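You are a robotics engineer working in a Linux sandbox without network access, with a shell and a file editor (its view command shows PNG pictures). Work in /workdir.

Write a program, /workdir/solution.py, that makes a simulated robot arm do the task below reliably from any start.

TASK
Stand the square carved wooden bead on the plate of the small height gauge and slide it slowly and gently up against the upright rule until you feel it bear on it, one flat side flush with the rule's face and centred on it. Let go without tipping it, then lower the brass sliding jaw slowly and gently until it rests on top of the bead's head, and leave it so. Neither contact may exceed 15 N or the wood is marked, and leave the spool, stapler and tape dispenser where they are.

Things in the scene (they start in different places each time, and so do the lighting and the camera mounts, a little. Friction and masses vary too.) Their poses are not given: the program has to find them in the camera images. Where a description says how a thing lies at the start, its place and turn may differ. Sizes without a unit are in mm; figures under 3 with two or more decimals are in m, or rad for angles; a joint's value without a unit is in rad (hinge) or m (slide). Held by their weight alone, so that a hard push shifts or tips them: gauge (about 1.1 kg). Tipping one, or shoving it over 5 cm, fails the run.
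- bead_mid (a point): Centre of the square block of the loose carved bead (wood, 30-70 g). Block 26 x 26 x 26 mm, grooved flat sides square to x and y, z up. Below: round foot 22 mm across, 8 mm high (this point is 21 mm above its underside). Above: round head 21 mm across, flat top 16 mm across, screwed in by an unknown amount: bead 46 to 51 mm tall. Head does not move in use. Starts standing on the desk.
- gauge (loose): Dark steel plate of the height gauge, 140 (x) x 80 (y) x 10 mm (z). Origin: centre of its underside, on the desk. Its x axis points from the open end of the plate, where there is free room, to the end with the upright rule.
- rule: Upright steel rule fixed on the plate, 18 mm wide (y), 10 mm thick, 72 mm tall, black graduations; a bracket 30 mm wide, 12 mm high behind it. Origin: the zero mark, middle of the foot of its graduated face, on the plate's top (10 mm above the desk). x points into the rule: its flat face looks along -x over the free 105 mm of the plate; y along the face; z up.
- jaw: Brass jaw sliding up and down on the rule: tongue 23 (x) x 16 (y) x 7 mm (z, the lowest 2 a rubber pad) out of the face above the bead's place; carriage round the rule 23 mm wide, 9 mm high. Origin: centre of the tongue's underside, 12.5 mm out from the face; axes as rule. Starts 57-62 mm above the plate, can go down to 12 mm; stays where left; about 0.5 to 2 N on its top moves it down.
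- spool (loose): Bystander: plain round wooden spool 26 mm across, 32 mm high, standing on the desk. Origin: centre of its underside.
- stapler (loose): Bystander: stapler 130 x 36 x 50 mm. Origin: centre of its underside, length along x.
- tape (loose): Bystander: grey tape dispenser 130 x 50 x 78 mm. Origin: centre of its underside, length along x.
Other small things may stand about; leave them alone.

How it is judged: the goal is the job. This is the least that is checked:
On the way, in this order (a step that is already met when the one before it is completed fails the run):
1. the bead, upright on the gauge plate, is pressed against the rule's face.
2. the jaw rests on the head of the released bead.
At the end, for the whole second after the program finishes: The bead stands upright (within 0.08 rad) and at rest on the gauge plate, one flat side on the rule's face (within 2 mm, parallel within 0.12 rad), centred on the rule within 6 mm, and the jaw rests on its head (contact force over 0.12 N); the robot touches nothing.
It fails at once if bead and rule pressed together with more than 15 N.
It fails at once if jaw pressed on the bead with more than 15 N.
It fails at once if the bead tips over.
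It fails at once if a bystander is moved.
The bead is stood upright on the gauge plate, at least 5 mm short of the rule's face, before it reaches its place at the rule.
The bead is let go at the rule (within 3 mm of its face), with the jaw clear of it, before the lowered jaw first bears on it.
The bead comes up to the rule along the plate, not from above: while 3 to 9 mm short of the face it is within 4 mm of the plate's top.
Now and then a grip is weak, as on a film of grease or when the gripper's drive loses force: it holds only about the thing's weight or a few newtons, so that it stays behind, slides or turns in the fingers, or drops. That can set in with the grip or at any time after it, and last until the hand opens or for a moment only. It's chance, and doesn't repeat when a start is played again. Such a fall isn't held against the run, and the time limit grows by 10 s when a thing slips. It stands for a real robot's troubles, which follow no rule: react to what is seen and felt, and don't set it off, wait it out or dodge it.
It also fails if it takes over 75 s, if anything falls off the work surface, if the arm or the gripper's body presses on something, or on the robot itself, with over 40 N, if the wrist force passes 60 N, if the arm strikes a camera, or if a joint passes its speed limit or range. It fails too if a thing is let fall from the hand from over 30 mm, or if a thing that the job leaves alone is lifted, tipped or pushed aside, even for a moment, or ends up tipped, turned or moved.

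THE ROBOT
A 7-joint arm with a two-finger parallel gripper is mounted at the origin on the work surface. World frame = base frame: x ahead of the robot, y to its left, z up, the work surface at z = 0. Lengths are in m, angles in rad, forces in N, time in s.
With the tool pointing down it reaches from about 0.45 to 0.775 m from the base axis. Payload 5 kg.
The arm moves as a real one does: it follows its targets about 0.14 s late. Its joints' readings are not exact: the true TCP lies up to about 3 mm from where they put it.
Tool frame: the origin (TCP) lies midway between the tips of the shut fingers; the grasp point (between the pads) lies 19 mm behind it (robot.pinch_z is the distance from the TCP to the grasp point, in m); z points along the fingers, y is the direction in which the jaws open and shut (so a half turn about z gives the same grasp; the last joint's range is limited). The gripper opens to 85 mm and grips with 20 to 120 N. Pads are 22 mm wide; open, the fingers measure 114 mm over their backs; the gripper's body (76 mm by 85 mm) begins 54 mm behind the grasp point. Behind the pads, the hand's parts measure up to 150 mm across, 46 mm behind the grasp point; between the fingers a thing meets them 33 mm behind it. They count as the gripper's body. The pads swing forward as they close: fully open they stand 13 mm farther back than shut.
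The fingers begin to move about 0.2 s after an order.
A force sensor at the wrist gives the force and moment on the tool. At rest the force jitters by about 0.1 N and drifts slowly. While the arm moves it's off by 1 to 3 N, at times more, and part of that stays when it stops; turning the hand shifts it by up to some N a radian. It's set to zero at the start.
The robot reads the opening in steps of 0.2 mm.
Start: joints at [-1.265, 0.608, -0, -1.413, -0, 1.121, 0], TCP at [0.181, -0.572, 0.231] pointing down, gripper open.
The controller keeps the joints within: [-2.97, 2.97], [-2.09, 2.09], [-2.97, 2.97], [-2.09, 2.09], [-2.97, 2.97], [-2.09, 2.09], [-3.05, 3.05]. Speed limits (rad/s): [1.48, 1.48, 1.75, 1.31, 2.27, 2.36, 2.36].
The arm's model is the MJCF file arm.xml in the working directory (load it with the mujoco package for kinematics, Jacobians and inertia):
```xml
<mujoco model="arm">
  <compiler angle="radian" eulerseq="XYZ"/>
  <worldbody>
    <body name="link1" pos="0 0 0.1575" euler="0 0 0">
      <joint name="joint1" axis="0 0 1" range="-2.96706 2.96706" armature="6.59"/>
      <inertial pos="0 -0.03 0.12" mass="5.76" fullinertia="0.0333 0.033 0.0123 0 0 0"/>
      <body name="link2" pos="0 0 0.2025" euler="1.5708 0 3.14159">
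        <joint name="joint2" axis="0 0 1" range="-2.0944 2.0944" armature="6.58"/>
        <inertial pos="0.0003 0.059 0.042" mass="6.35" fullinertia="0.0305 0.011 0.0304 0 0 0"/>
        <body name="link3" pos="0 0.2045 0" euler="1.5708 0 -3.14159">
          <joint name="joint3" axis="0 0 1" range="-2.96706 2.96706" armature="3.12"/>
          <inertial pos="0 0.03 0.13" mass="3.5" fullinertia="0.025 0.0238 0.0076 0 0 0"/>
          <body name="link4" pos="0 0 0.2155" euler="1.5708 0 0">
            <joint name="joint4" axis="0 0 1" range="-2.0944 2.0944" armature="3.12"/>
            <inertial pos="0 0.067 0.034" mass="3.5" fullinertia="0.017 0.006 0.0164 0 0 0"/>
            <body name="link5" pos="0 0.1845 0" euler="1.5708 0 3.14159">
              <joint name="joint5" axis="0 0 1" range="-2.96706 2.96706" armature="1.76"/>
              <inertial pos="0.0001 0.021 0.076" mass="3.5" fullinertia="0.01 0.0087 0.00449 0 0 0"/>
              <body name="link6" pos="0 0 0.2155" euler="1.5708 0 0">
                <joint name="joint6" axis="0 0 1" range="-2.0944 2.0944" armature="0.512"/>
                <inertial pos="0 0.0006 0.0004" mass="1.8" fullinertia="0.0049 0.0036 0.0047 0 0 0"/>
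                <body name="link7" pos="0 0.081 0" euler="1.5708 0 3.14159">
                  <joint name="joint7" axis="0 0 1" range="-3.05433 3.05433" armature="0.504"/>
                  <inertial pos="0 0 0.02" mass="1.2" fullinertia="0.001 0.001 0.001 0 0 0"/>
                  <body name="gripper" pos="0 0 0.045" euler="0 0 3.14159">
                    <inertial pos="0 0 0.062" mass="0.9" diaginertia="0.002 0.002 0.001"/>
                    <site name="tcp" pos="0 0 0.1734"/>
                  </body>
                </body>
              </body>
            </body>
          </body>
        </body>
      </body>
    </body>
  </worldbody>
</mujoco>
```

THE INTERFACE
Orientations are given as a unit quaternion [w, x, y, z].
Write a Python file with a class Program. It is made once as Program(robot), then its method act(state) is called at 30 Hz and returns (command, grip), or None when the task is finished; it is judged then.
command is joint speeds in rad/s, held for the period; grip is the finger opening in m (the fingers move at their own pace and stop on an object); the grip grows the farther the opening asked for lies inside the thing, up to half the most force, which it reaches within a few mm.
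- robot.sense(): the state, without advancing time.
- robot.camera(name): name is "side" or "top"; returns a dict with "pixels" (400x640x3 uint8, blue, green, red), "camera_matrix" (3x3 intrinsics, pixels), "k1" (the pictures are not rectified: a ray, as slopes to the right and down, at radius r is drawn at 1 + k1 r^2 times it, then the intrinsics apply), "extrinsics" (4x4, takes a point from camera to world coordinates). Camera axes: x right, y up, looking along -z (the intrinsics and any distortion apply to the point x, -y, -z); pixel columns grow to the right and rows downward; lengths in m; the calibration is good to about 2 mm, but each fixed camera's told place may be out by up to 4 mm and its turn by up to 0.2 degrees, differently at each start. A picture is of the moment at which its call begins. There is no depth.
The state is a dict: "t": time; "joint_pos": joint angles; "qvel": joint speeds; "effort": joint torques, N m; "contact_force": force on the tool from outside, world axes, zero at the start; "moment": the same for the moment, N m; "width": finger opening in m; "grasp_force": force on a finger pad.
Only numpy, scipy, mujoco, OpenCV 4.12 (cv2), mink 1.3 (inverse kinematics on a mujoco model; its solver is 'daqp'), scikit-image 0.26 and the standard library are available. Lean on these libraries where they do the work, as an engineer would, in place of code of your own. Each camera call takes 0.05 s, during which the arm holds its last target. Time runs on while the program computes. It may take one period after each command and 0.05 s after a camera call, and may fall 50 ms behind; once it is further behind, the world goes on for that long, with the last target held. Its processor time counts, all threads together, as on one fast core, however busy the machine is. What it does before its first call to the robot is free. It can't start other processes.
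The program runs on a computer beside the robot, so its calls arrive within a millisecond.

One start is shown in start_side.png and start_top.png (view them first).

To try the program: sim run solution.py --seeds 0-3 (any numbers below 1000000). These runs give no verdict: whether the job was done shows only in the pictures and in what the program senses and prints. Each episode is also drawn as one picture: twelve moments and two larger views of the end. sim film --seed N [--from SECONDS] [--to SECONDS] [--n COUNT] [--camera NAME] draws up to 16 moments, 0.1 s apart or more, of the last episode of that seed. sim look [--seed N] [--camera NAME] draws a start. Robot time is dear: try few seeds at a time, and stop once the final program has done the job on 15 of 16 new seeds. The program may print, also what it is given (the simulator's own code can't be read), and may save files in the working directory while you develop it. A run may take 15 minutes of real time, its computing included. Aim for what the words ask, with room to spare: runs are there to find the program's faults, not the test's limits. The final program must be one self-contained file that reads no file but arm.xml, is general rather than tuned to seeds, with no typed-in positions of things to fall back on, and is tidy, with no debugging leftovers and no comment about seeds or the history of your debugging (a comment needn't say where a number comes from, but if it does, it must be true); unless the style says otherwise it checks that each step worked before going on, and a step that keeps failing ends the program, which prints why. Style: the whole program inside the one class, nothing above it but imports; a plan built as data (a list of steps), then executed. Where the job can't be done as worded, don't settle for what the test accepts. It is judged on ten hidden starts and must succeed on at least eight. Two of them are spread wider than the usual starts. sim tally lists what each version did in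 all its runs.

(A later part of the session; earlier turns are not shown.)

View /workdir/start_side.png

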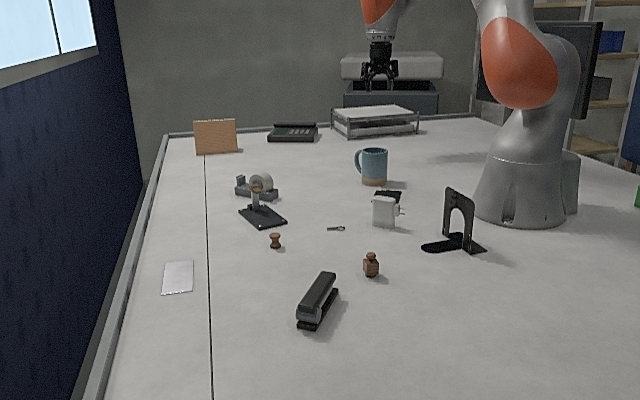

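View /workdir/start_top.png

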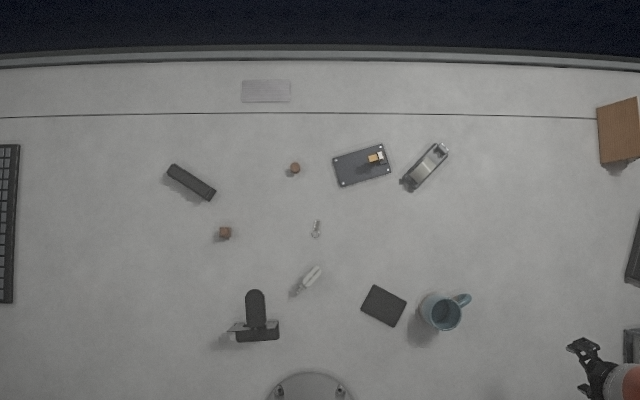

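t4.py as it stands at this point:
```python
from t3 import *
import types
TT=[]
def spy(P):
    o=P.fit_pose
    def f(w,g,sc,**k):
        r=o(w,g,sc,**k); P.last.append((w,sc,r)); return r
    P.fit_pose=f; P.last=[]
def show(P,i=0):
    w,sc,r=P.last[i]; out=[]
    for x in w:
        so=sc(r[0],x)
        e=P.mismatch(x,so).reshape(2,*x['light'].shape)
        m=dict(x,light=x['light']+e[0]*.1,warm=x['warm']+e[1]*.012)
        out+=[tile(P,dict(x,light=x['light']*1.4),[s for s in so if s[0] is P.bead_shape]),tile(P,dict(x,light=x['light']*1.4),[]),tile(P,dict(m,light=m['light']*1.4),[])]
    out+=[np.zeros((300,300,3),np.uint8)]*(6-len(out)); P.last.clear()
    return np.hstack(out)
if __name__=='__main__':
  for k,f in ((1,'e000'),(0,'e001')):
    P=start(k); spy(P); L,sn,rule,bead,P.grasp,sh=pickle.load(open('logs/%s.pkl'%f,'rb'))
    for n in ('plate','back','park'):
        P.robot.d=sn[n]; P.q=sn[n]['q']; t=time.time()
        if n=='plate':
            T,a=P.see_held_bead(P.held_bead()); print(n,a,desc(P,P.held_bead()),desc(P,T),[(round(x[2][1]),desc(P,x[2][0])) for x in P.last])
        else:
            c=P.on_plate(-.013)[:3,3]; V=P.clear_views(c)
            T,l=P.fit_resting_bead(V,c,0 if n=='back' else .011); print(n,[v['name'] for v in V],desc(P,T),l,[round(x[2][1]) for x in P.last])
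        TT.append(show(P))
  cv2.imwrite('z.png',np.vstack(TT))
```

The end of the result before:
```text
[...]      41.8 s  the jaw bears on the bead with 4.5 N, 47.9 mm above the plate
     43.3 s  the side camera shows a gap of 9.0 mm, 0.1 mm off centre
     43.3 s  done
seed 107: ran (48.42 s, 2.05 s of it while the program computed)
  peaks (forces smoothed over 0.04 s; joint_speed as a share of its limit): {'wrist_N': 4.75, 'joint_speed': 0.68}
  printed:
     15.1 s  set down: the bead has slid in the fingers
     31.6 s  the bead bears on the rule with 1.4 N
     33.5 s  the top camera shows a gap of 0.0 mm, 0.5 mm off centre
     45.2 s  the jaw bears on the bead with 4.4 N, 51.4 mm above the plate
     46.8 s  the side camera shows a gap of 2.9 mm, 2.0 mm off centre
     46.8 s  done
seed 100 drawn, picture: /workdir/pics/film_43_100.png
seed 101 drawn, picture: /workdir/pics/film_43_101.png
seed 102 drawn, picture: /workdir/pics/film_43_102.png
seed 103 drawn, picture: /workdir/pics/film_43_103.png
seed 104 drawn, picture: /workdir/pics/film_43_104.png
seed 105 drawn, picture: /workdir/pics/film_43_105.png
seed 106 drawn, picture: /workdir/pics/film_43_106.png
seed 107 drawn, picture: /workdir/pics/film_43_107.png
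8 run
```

```bash
cd /workdir; cat > probe.py <<'E'

Base2=Program
class Program(Base2):
    def lower_jaw(s):
        s.grip=0; yield from s.wait(.8)
        flip=s.tool_pose()[:3,1]@s.rule[:3,1]<0
        T=s.for_arm(s.rule)@s.frame((-.045,0,.021))@s.hand_on_bead(45,0,-5,flip)
        yield from s.move(T,.08); yield from s.wait(.3)
        f0=yield from s.feel(); first=None; out=[]
        for v in s.advance(s.rule[:3,0],.0015,.025,1.2,f0):
            x=s.in_rule_frame(s.tool_pose(s.state['joint_pos'])[:3,3])[0]*1e3
            if s.state['grasp_force']>0: out.append((round(x,2),round(s.state['grasp_force'],2)))
            yield v
        print('probe',[(float(a),b) for a,b in out[::max(1,len(out)//10)]+out[-1:]])
    def withdraw(s):
        yield from s.wait(.1)
E
cat solution.py wrap.py probe.py > dev.py; sim run dev.py --seeds 102,105,106 || true
```

View /workdir/pics/film_43_103.png

```text
seed 102: ran (43.13 s, 1.16 s of it while the program computed)
  peaks (forces smoothed over 0.04 s; joint_speed as a share of its limit): {'wrist_N': 4.39, 'joint_speed': 0.69}
  printed:
     plan t0.1 lean 45 h 0.052 [-212.7 -120.3   11. ] [0.66 0.  ] rule [ 0.521 -0.046] -1.79
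     held [-55.    0.   21.3] [-0.  0.] seen [-56.4   4.4  21. ] [-0.  0.] True [(383, 0.0), (365, 0.23)] w 0.024824
     24.8 s  the bead bears on the rule with 1.3 N
     slid 44.9 of 43.4
     rest let go ['top', 'side'] [-15.8   0.3  21. ] [3.12 0.  ] 129 [1145, 1176, 1207, 1592]
     26.6 s  the top camera shows a gap of 3.3 mm, -0.0 mm off centre
       square [-16.3  -0.   21. ] [0. 0.]
    probe [(-27.95, 0.03), (-27.9, 0.05), (-27.86, 0.05), (-27.8, 0.05), (-27.75, 0.05), (-27.71, 0.16), (-27.68, 0.42), (-27.65, 0.61), (-27.63, 0.81), (-27.63, 0.81)]
     41.8 s  done
    log 520_46
     peak slide 1.7 peak lower jaw 0.6
seed 105: ran (42.14 s, 1.77 s of it while the program computed)
  peaks (forces smoothed over 0.04 s; joint_speed as a share of its limit): {'wrist_N': 5.14, 'joint_speed': 0.69}
  printed:
     plan t0.1 lean 45 h 0.052 [-185.3  -51.5   11. ] [-0.28  0.  ] rule [ 0.533 -0.067] -1.56
     held [-55.    0.   21.1] [-0.  0.] seen [-52.9   6.7  21. ] [-0.  0.] True [(737, 0.0), (719, -0.19)] w 0.024824
     21.9 s  the bead bears on the rule with 1.2 N
     slid 38.5 of 39.9
     rest let go ['top', 'side'] [-15.4  -0.4  21. ] [1.54 0.  ] 681 [1557, 1887, 1785, 2798]
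     23.8 s  the top camera shows a gap of 2.4 mm, -0.1 mm off centre
       square [-15.4  -0.1  21. ] [0. 0.]
    probe [(-27.85, 0.01), (-27.61, 0.07), (-27.36, 0.07), (-27.11, 0.07), (-26.86, 0.07), (-26.61, 0.07), (-26.36, 0.08), (-26.11, 0.08), (-25.86, 0.08), (-25.61, 0.08), (-25.36, 0.1), (-25.28, 0.9)]
     40.8 s  done
    log 532_67
     peak slide 2.0 peak lower jaw 0.5
seed 106: ran (45.39 s, 1.79 s of it while the program computed)
  peaks (forces smoothed over 0.04 s; joint_speed as a share of its limit): {'wrist_N': 5.09, 'joint_speed': 0.69}
  printed:
     plan t0.1 lean 45 h 0.070 [-372.6   98.1   11. ] [0.35 0.  ] rule [ 0.511 -0.258] -1.61
      7.5 s  grip: the grip is weak
     rest rec ['top', 'side'] [-371.4   98.7   11. ] [1.87 0.  ] 2724 [2202, 2622, 2589, 6157]
     plan t9.4 lean 45 h 0.070 [-371.4   98.7   11. ] [0.3 0. ] rule [ 0.511 -0.258] -1.61
     held [-55.    0.   21.1] [-0.  0.] seen [-55.2   0.4  21. ] [-0.  0.] True [(443, 0.0), (437, 0.05)] w 0.024824
     30.7 s  the bead bears on the rule with 1.3 N
     slid 43.2 of 42.2
     rest let go ['top', 'side'] [-15.1   0.5  21. ] [1.64 0.  ] 1042 [848, 1006, 1003, 2361]
     32.6 s  the top camera shows a gap of 1.9 mm, 0.7 mm off centre
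       square [-14.9   0.7  21. ] [0. 0.]
    probe [(-34.44, 0.0), (-34.35, 0.04), (-34.25, 0.04), (-34.15, 0.04), (-34.05, 0.04), (-33.96, 0.06), (-33.86, 0.06), (-33.76, 0.07), (-33.66, 0.09), (-33.59, 0.55), (-33.57, 0.76)]
     44.1 s  done
    log 510_258
     peak slide 1.9 peak lower jaw 0.8
seed 102 drawn, picture: /workdir/pics/film_46_102.png
seed 105 drawn, picture: /workdir/pics/film_46_105.png
seed 106 drawn, picture: /workdir/pics/film_46_106.png
3 run
```

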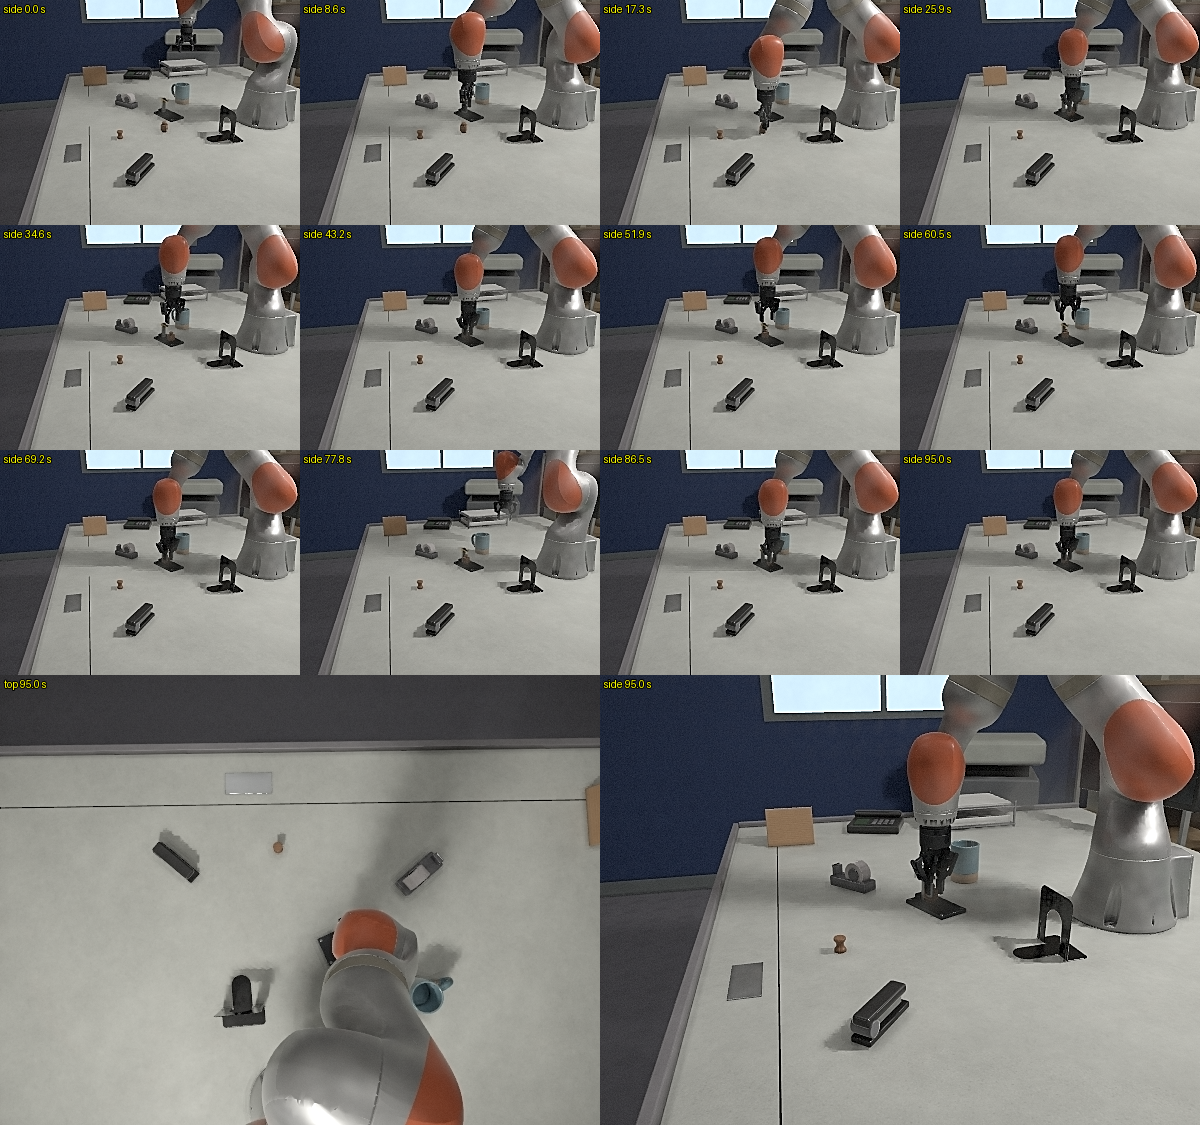

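```bash
cd /workdir; python3 - <<'E'
import pickle,numpy as np
np.set_printoptions(precision=2,suppress=True,linewidth=160)
for f in ('532_67','520_46','510_258'):
    L,shots,rule,fits,g,sh=pickle.load(open('logs/%s.pkl'%f,'rb')); R=rule[:3,:3]
    print(f)
    l=[x for x in L if x[0]=='grip'][-24:]; f0=l[4][1]['contact_force']
    for x in l[8:17]: print('  g',round(x[1]['width']*1e3,1),round(x[1]['grasp_force'],1),(x[1]['contact_force']-f0)@R)
    i=[k for k,x in enumerate(L) if x[0]=='slide'][-1]; f0=np.mean([x[1]['contact_force'] for x in L[i-50:i-38]],0); m0=np.mean([x[1]['moment'] for x in L[i-50:i-38]],0)
    for x in L[i-36:i-26]+L[i-26:i+14:4]: print('  s',x[0],(x[3]-rule[:3,3])@R*1e3,round(x[1]['width']*1e3,1),round(x[1]['grasp_force'],2),(x[1]['contact_force']-f0)@R,(x[1]['moment']-m0)@R*100)
E
cat > t10.py <<'E'
from t4 import *
P=Program(Fake(0)); R=[]
for f in sys.argv[1:]:
    L,shots,rule,fits,g,sh=pickle.load(open('logs/%s.pkl'%f,'rb')); row=[]
    for t,tag,n,c,q in shots[4::2]:
        v=dict(K=c['camera_matrix'],k1=c['k1'],pose=c['extrinsics'],shift=sh[n])
        u,w=P.project(v,P.apply(rule,[-.03,0,.03])).astype(int)
        if tag!='rec': row.append(cv2.resize(cv2.convertScaleAbs(c['pixels'][w-26:w+26,u-26:u+26],alpha=1.7),(450,450),interpolation=cv2.INTER_CUBIC))
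    R.append(np.hstack(row[:4]))
cv2.imwrite('z.png',np.vstack(R))
E
python3 t10.py 532_67 520_46 510_258
```

View /workdir/z.png

```text
532_67
  g 47.7 0.0 [-0.21  0.11 -0.03]
  g 42.8 0.0 [-0.08  0.06 -0.01]
  g 37.9 0.0 [-0.08 -0.05  0.06]
  g 32.7 0.1 [ 0.01 -0.61  0.5 ]
  g 27.8 1.4 [-0.18  0.35  1.  ]
  g 25.0 57.1 [-0.65 -0.07  5.91]
  g 24.8 57.3 [-0.3  -0.03  5.02]
  g 24.8 57.3 [-0.36 -0.05  5.16]
  g 24.8 57.3 [-0.32 -0.01  5.18]
  s slide [-11.91  -6.7   16.15] 24.8 57.66 [ 0.05  0.05 -0.48] [-0.26  3.05  0.33]
  s slide [-11.86  -6.71  16.14] 24.8 57.66 [ 0.1  -0.08 -0.71] [-0.42  3.24  0.35]
  s slide [-11.81  -6.7   16.15] 24.8 57.66 [ 0.08 -0.09 -0.45] [-0.11  3.37  0.87]
  s slide [-11.75  -6.71  16.15] 24.8 57.66 [ 0.15  0.17 -0.42] [ 0.01  3.78 -0.12]
  s slide [-11.71  -6.7   16.14] 24.8 57.7 [-0.25  0.1  -0.23] [-0.99  5.73 -0.73]
  s slide [-11.68  -6.7   16.14] 24.8 57.78 [-0.7  -0.09 -0.05] [-2.56  8.91 -2.54]
  s slide [-11.65  -6.69  16.14] 24.8 57.84 [-1.32 -0.37  0.38] [-5.28 11.12 -3.49]
  s slide [-11.63  -6.68  16.14] 24.8 57.91 [-1.6  -0.31  0.36] [-5.64 12.81 -3.89]
  s slide [-11.62  -6.68  16.14] 24.8 57.93 [-1.78 -0.54  0.68] [-6.98 16.52 -4.99]
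  s slide [-11.63  -6.68  16.14] 24.8 57.92 [-1.47 -0.29  0.43] [-4.17 12.52 -2.69]
  s slide [-11.64  -6.68  16.14] 24.8 57.88 [-0.97 -0.23  0.18] [-2.21 12.   -1.39]
  s slide [-11.65  -6.69  16.15] 24.8 57.83 [-0.64 -0.06 -0.24] [-0.19 11.6   0.29]
  s slide [-11.65  -6.69  16.15] 24.8 57.83 [-0.77 -0.06 -0.27] [-0.17 13.64 -0.36]
  s slide [-11.64  -6.68  16.15] 24.8 57.83 [-1.02 -0.03 -0.16] [-1.48 15.16 -1.4 ]
  s slide [-11.64  -6.68  16.15] 24.8 57.83 [-1.29 -0.33 -0.05] [-1.84 17.29 -0.56]
  s slide [-11.63  -6.68  16.15] 24.8 57.83 [-1.22 -0.17 -0.07] [-2.28 18.73 -0.64]
  s slide [-11.63  -6.68  16.15] 24.8 57.83 [-1.22 -0.12 -0.16] [-1.75 18.92 -2.79]
  s let go [-11.63  -6.68  16.16] 24.8 57.83 [-1.22 -0.19 -0.16] [-2.67 22.36 -1.75]
  s let go [-11.62  -6.68  16.16] 24.8 57.83 [-1.26 -0.15 -0.14] [-2.55 22.09 -1.44]
  s let go [-11.51  -6.72  16.17] 38.1 0.0 [ 0.19  0.09 -0.95] [-0.73  9.56 -0.52]
520_46
  g 47.7 0.0 [0.08 0.26 0.2 ]
  g 42.8 0.0 [0.19 0.07 0.31]
  g 37.9 0.0 [0.21 0.19 0.16]
  g 32.7 0.0 [-0.21  0.49 -0.06]
  g 27.8 0.1 [ 0.27 -0.04  0.33]
  g 24.8 60.1 [-0.45 -0.47  5.67]
  g 24.8 60.0 [ 0.09 -0.2   3.87]
  g 24.8 60.0 [ 0.07 -0.16  4.16]
  g 24.8 60.0 [ 0.1  -0.28  4.03]
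  s slide [-5.49 -4.37 16.36] 24.8 59.82 [ 0.11 -0.09  0.12] [-0.37  0.61  0.36]
  s slide [-5.44 -4.36 16.36] 24.8 59.82 [ 0.24 -0.04  0.17] [ 0.46  0.24 -0.09]
  s slide [-5.39 -4.37 16.35] 24.8 59.82 [ 0.18  0.08 -0.11] [-0.12  0.43  0.49]
  s slide [-5.33 -4.37 16.36] 24.8 59.82 [ 0.22 -0.13 -0.13] [ 0.53  1.45 -0.22]
  s slide [-5.29 -4.37 16.36] 24.8 59.82 [-0.01 -0.03 -0.26] [0.19 0.51 0.2 ]
  s slide [-5.25 -4.36 16.35] 24.8 59.88 [-1.01 -0.31  0.37] [-3.81  9.1  -4.24]
  s slide [-5.24 -4.36 16.35] 24.8 59.9 [-1.37 -0.39  0.71] [-5.51 10.23 -5.45]
  s slide [-5.23 -4.36 16.35] 24.8 59.92 [-1.66 -0.52  0.68] [-5.95 12.77 -7.39]
  s slide [-5.21 -4.35 16.35] 24.8 59.92 [-1.37 -0.44  0.73] [-4.62 13.64 -4.63]
  s slide [-5.22 -4.35 16.35] 24.8 59.89 [-1.12 -0.27  0.55] [-3.09 10.65 -4.45]
  s slide [-5.22 -4.35 16.36] 24.8 59.87 [-0.58 -0.2   0.3 ] [-1.76  8.75 -2.25]
  s slide [-5.23 -4.35 16.36] 24.8 59.85 [-0.39  0.   -0.07] [ 0.88  8.31 -0.36]
  s slide [-5.23 -4.35 16.36] 24.8 59.86 [-0.56 -0.   -0.01] [-0.33 10.09 -1.41]
  s slide [-5.22 -4.35 16.36] 24.8 59.87 [-0.77 -0.02  0.17] [-0.74 11.43 -2.05]
  s slide [-5.22 -4.35 16.36] 24.8 59.88 [-1.05 -0.18  0.13] [-0.82 12.45 -1.38]
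  s slide [-5.21 -4.35 16.36] 24.8 59.88 [-1.   -0.11  0.21] [-2.03 14.64 -3.05]
  s slide [-5.21 -4.35 16.36] 24.8 59.89 [-1.29 -0.13  0.08] [-1.22 17.1  -2.1 ]
  s let go [-5.21 -4.35 16.36] 24.8 59.89 [-1.27 -0.14  0.26] [-1.69 18.3  -3.44]
  s let go [-5.21 -4.35 16.36] 24.8 59.89 [-1.26 -0.08  0.08] [-1.77 17.52 -2.5 ]
  s let go [-5.1  -4.37 16.37] 38.1 0.0 [ 0.25 -0.11 -0.72] [-0.66  6.73 -0.06]
510_258
  g 47.7 0.0 [-0.14 -0.15  0.24]
  g 42.8 0.0 [-0.31 -0.02  0.01]
  g 37.9 0.0 [-0.25 -0.04  0.21]
  g 32.7 0.0 [-0.24 -0.07  0.05]
  g 27.8 0.1 [-0.35  0.02  0.02]
  g 24.8 59.8 [-1.32  0.61  3.65]
  g 24.8 59.8 [-0.23 -0.45  3.25]
  g 24.8 59.8 [-0.25 -0.39  3.44]
  g 24.8 59.8 [-0.38 -0.51  3.29]
  s slide [-7.25 -0.37 16.2 ] 24.8 59.6 [-0.1  -0.19  0.06] [ 0.12 -0.13 -0.89]
  s slide [-7.2  -0.37 16.2 ] 24.8 59.6 [-0.05  0.07 -0.08] [-0.59 -0.21  0.04]
  s slide [-7.15 -0.37 16.2 ] 24.8 59.6 [ 0.11  0.   -0.07] [ 0.15 -0.15  0.29]
  s slide [-7.1  -0.37 16.2 ] 24.8 59.6 [-0.17 -0.04  0.01] [ 0.09 -0.   -0.68]
  s slide [-7.05 -0.37 16.2 ] 24.8 59.61 [-0.13 -0.11  0.03] [-0.32  1.3  -0.1 ]
  s slide [-7.01 -0.37 16.2 ] 24.8 59.63 [-1.13 -0.26  0.69] [-2.83  4.93 -4.74]
  s slide [-6.99 -0.36 16.19] 24.8 59.69 [-1.74 -0.46  1.11] [ -7.09   8.56 -10.2 ]
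  s slide [-6.97 -0.35 16.19] 24.8 59.71 [-1.91 -0.53  1.19] [-6.08  7.94 -7.82]
  s slide [-6.95 -0.34 16.19] 24.8 59.71 [-1.68 -0.31  0.99] [-4.52  9.11 -6.9 ]
  s slide [-6.95 -0.35 16.19] 24.8 59.69 [-1.34 -0.26  0.72] [-3.96  6.67 -5.61]
  s slide [-6.96 -0.34 16.2 ] 24.8 59.68 [-0.97 -0.04  0.44] [-1.24  5.77 -2.45]
  s slide [-6.97 -0.35 16.2 ] 24.8 59.67 [-0.5  -0.05  0.16] [2.2  5.83 0.79]
  s slide [-6.96 -0.35 16.2 ] 24.8 59.68 [-0.72  0.07  0.1 ] [ 0.81  7.74 -0.98]
  s slide [-6.96 -0.35 16.2 ] 24.8 59.68 [-1.   -0.07  0.41] [-0.61  9.94 -1.9 ]
  s slide [-6.95 -0.34 16.2 ] 24.8 59.69 [-1.25 -0.23  0.48] [-1.9  11.97 -2.88]
  s slide [-6.95 -0.34 16.2 ] 24.8 59.69 [-1.35 -0.23  0.54] [-1.8  13.83 -4.25]
  s slide [-6.95 -0.34 16.21] 24.8 59.69 [-1.44 -0.11  0.33] [-2.77 15.95 -4.36]
  s let go [-6.95 -0.34 16.21] 24.8 59.69 [-1.38 -0.24  0.31] [-3.36 17.11 -4.28]
  s let go [-6.95 -0.34 16.21] 24.8 59.69 [-1.5  -0.19  0.27] [-2.87 17.65 -4.63]
  s let go [-6.84 -0.38 16.24] 38.1 0.0 [-0.02 -0.14 -0.42] [-1.45  3.   -0.94]
```

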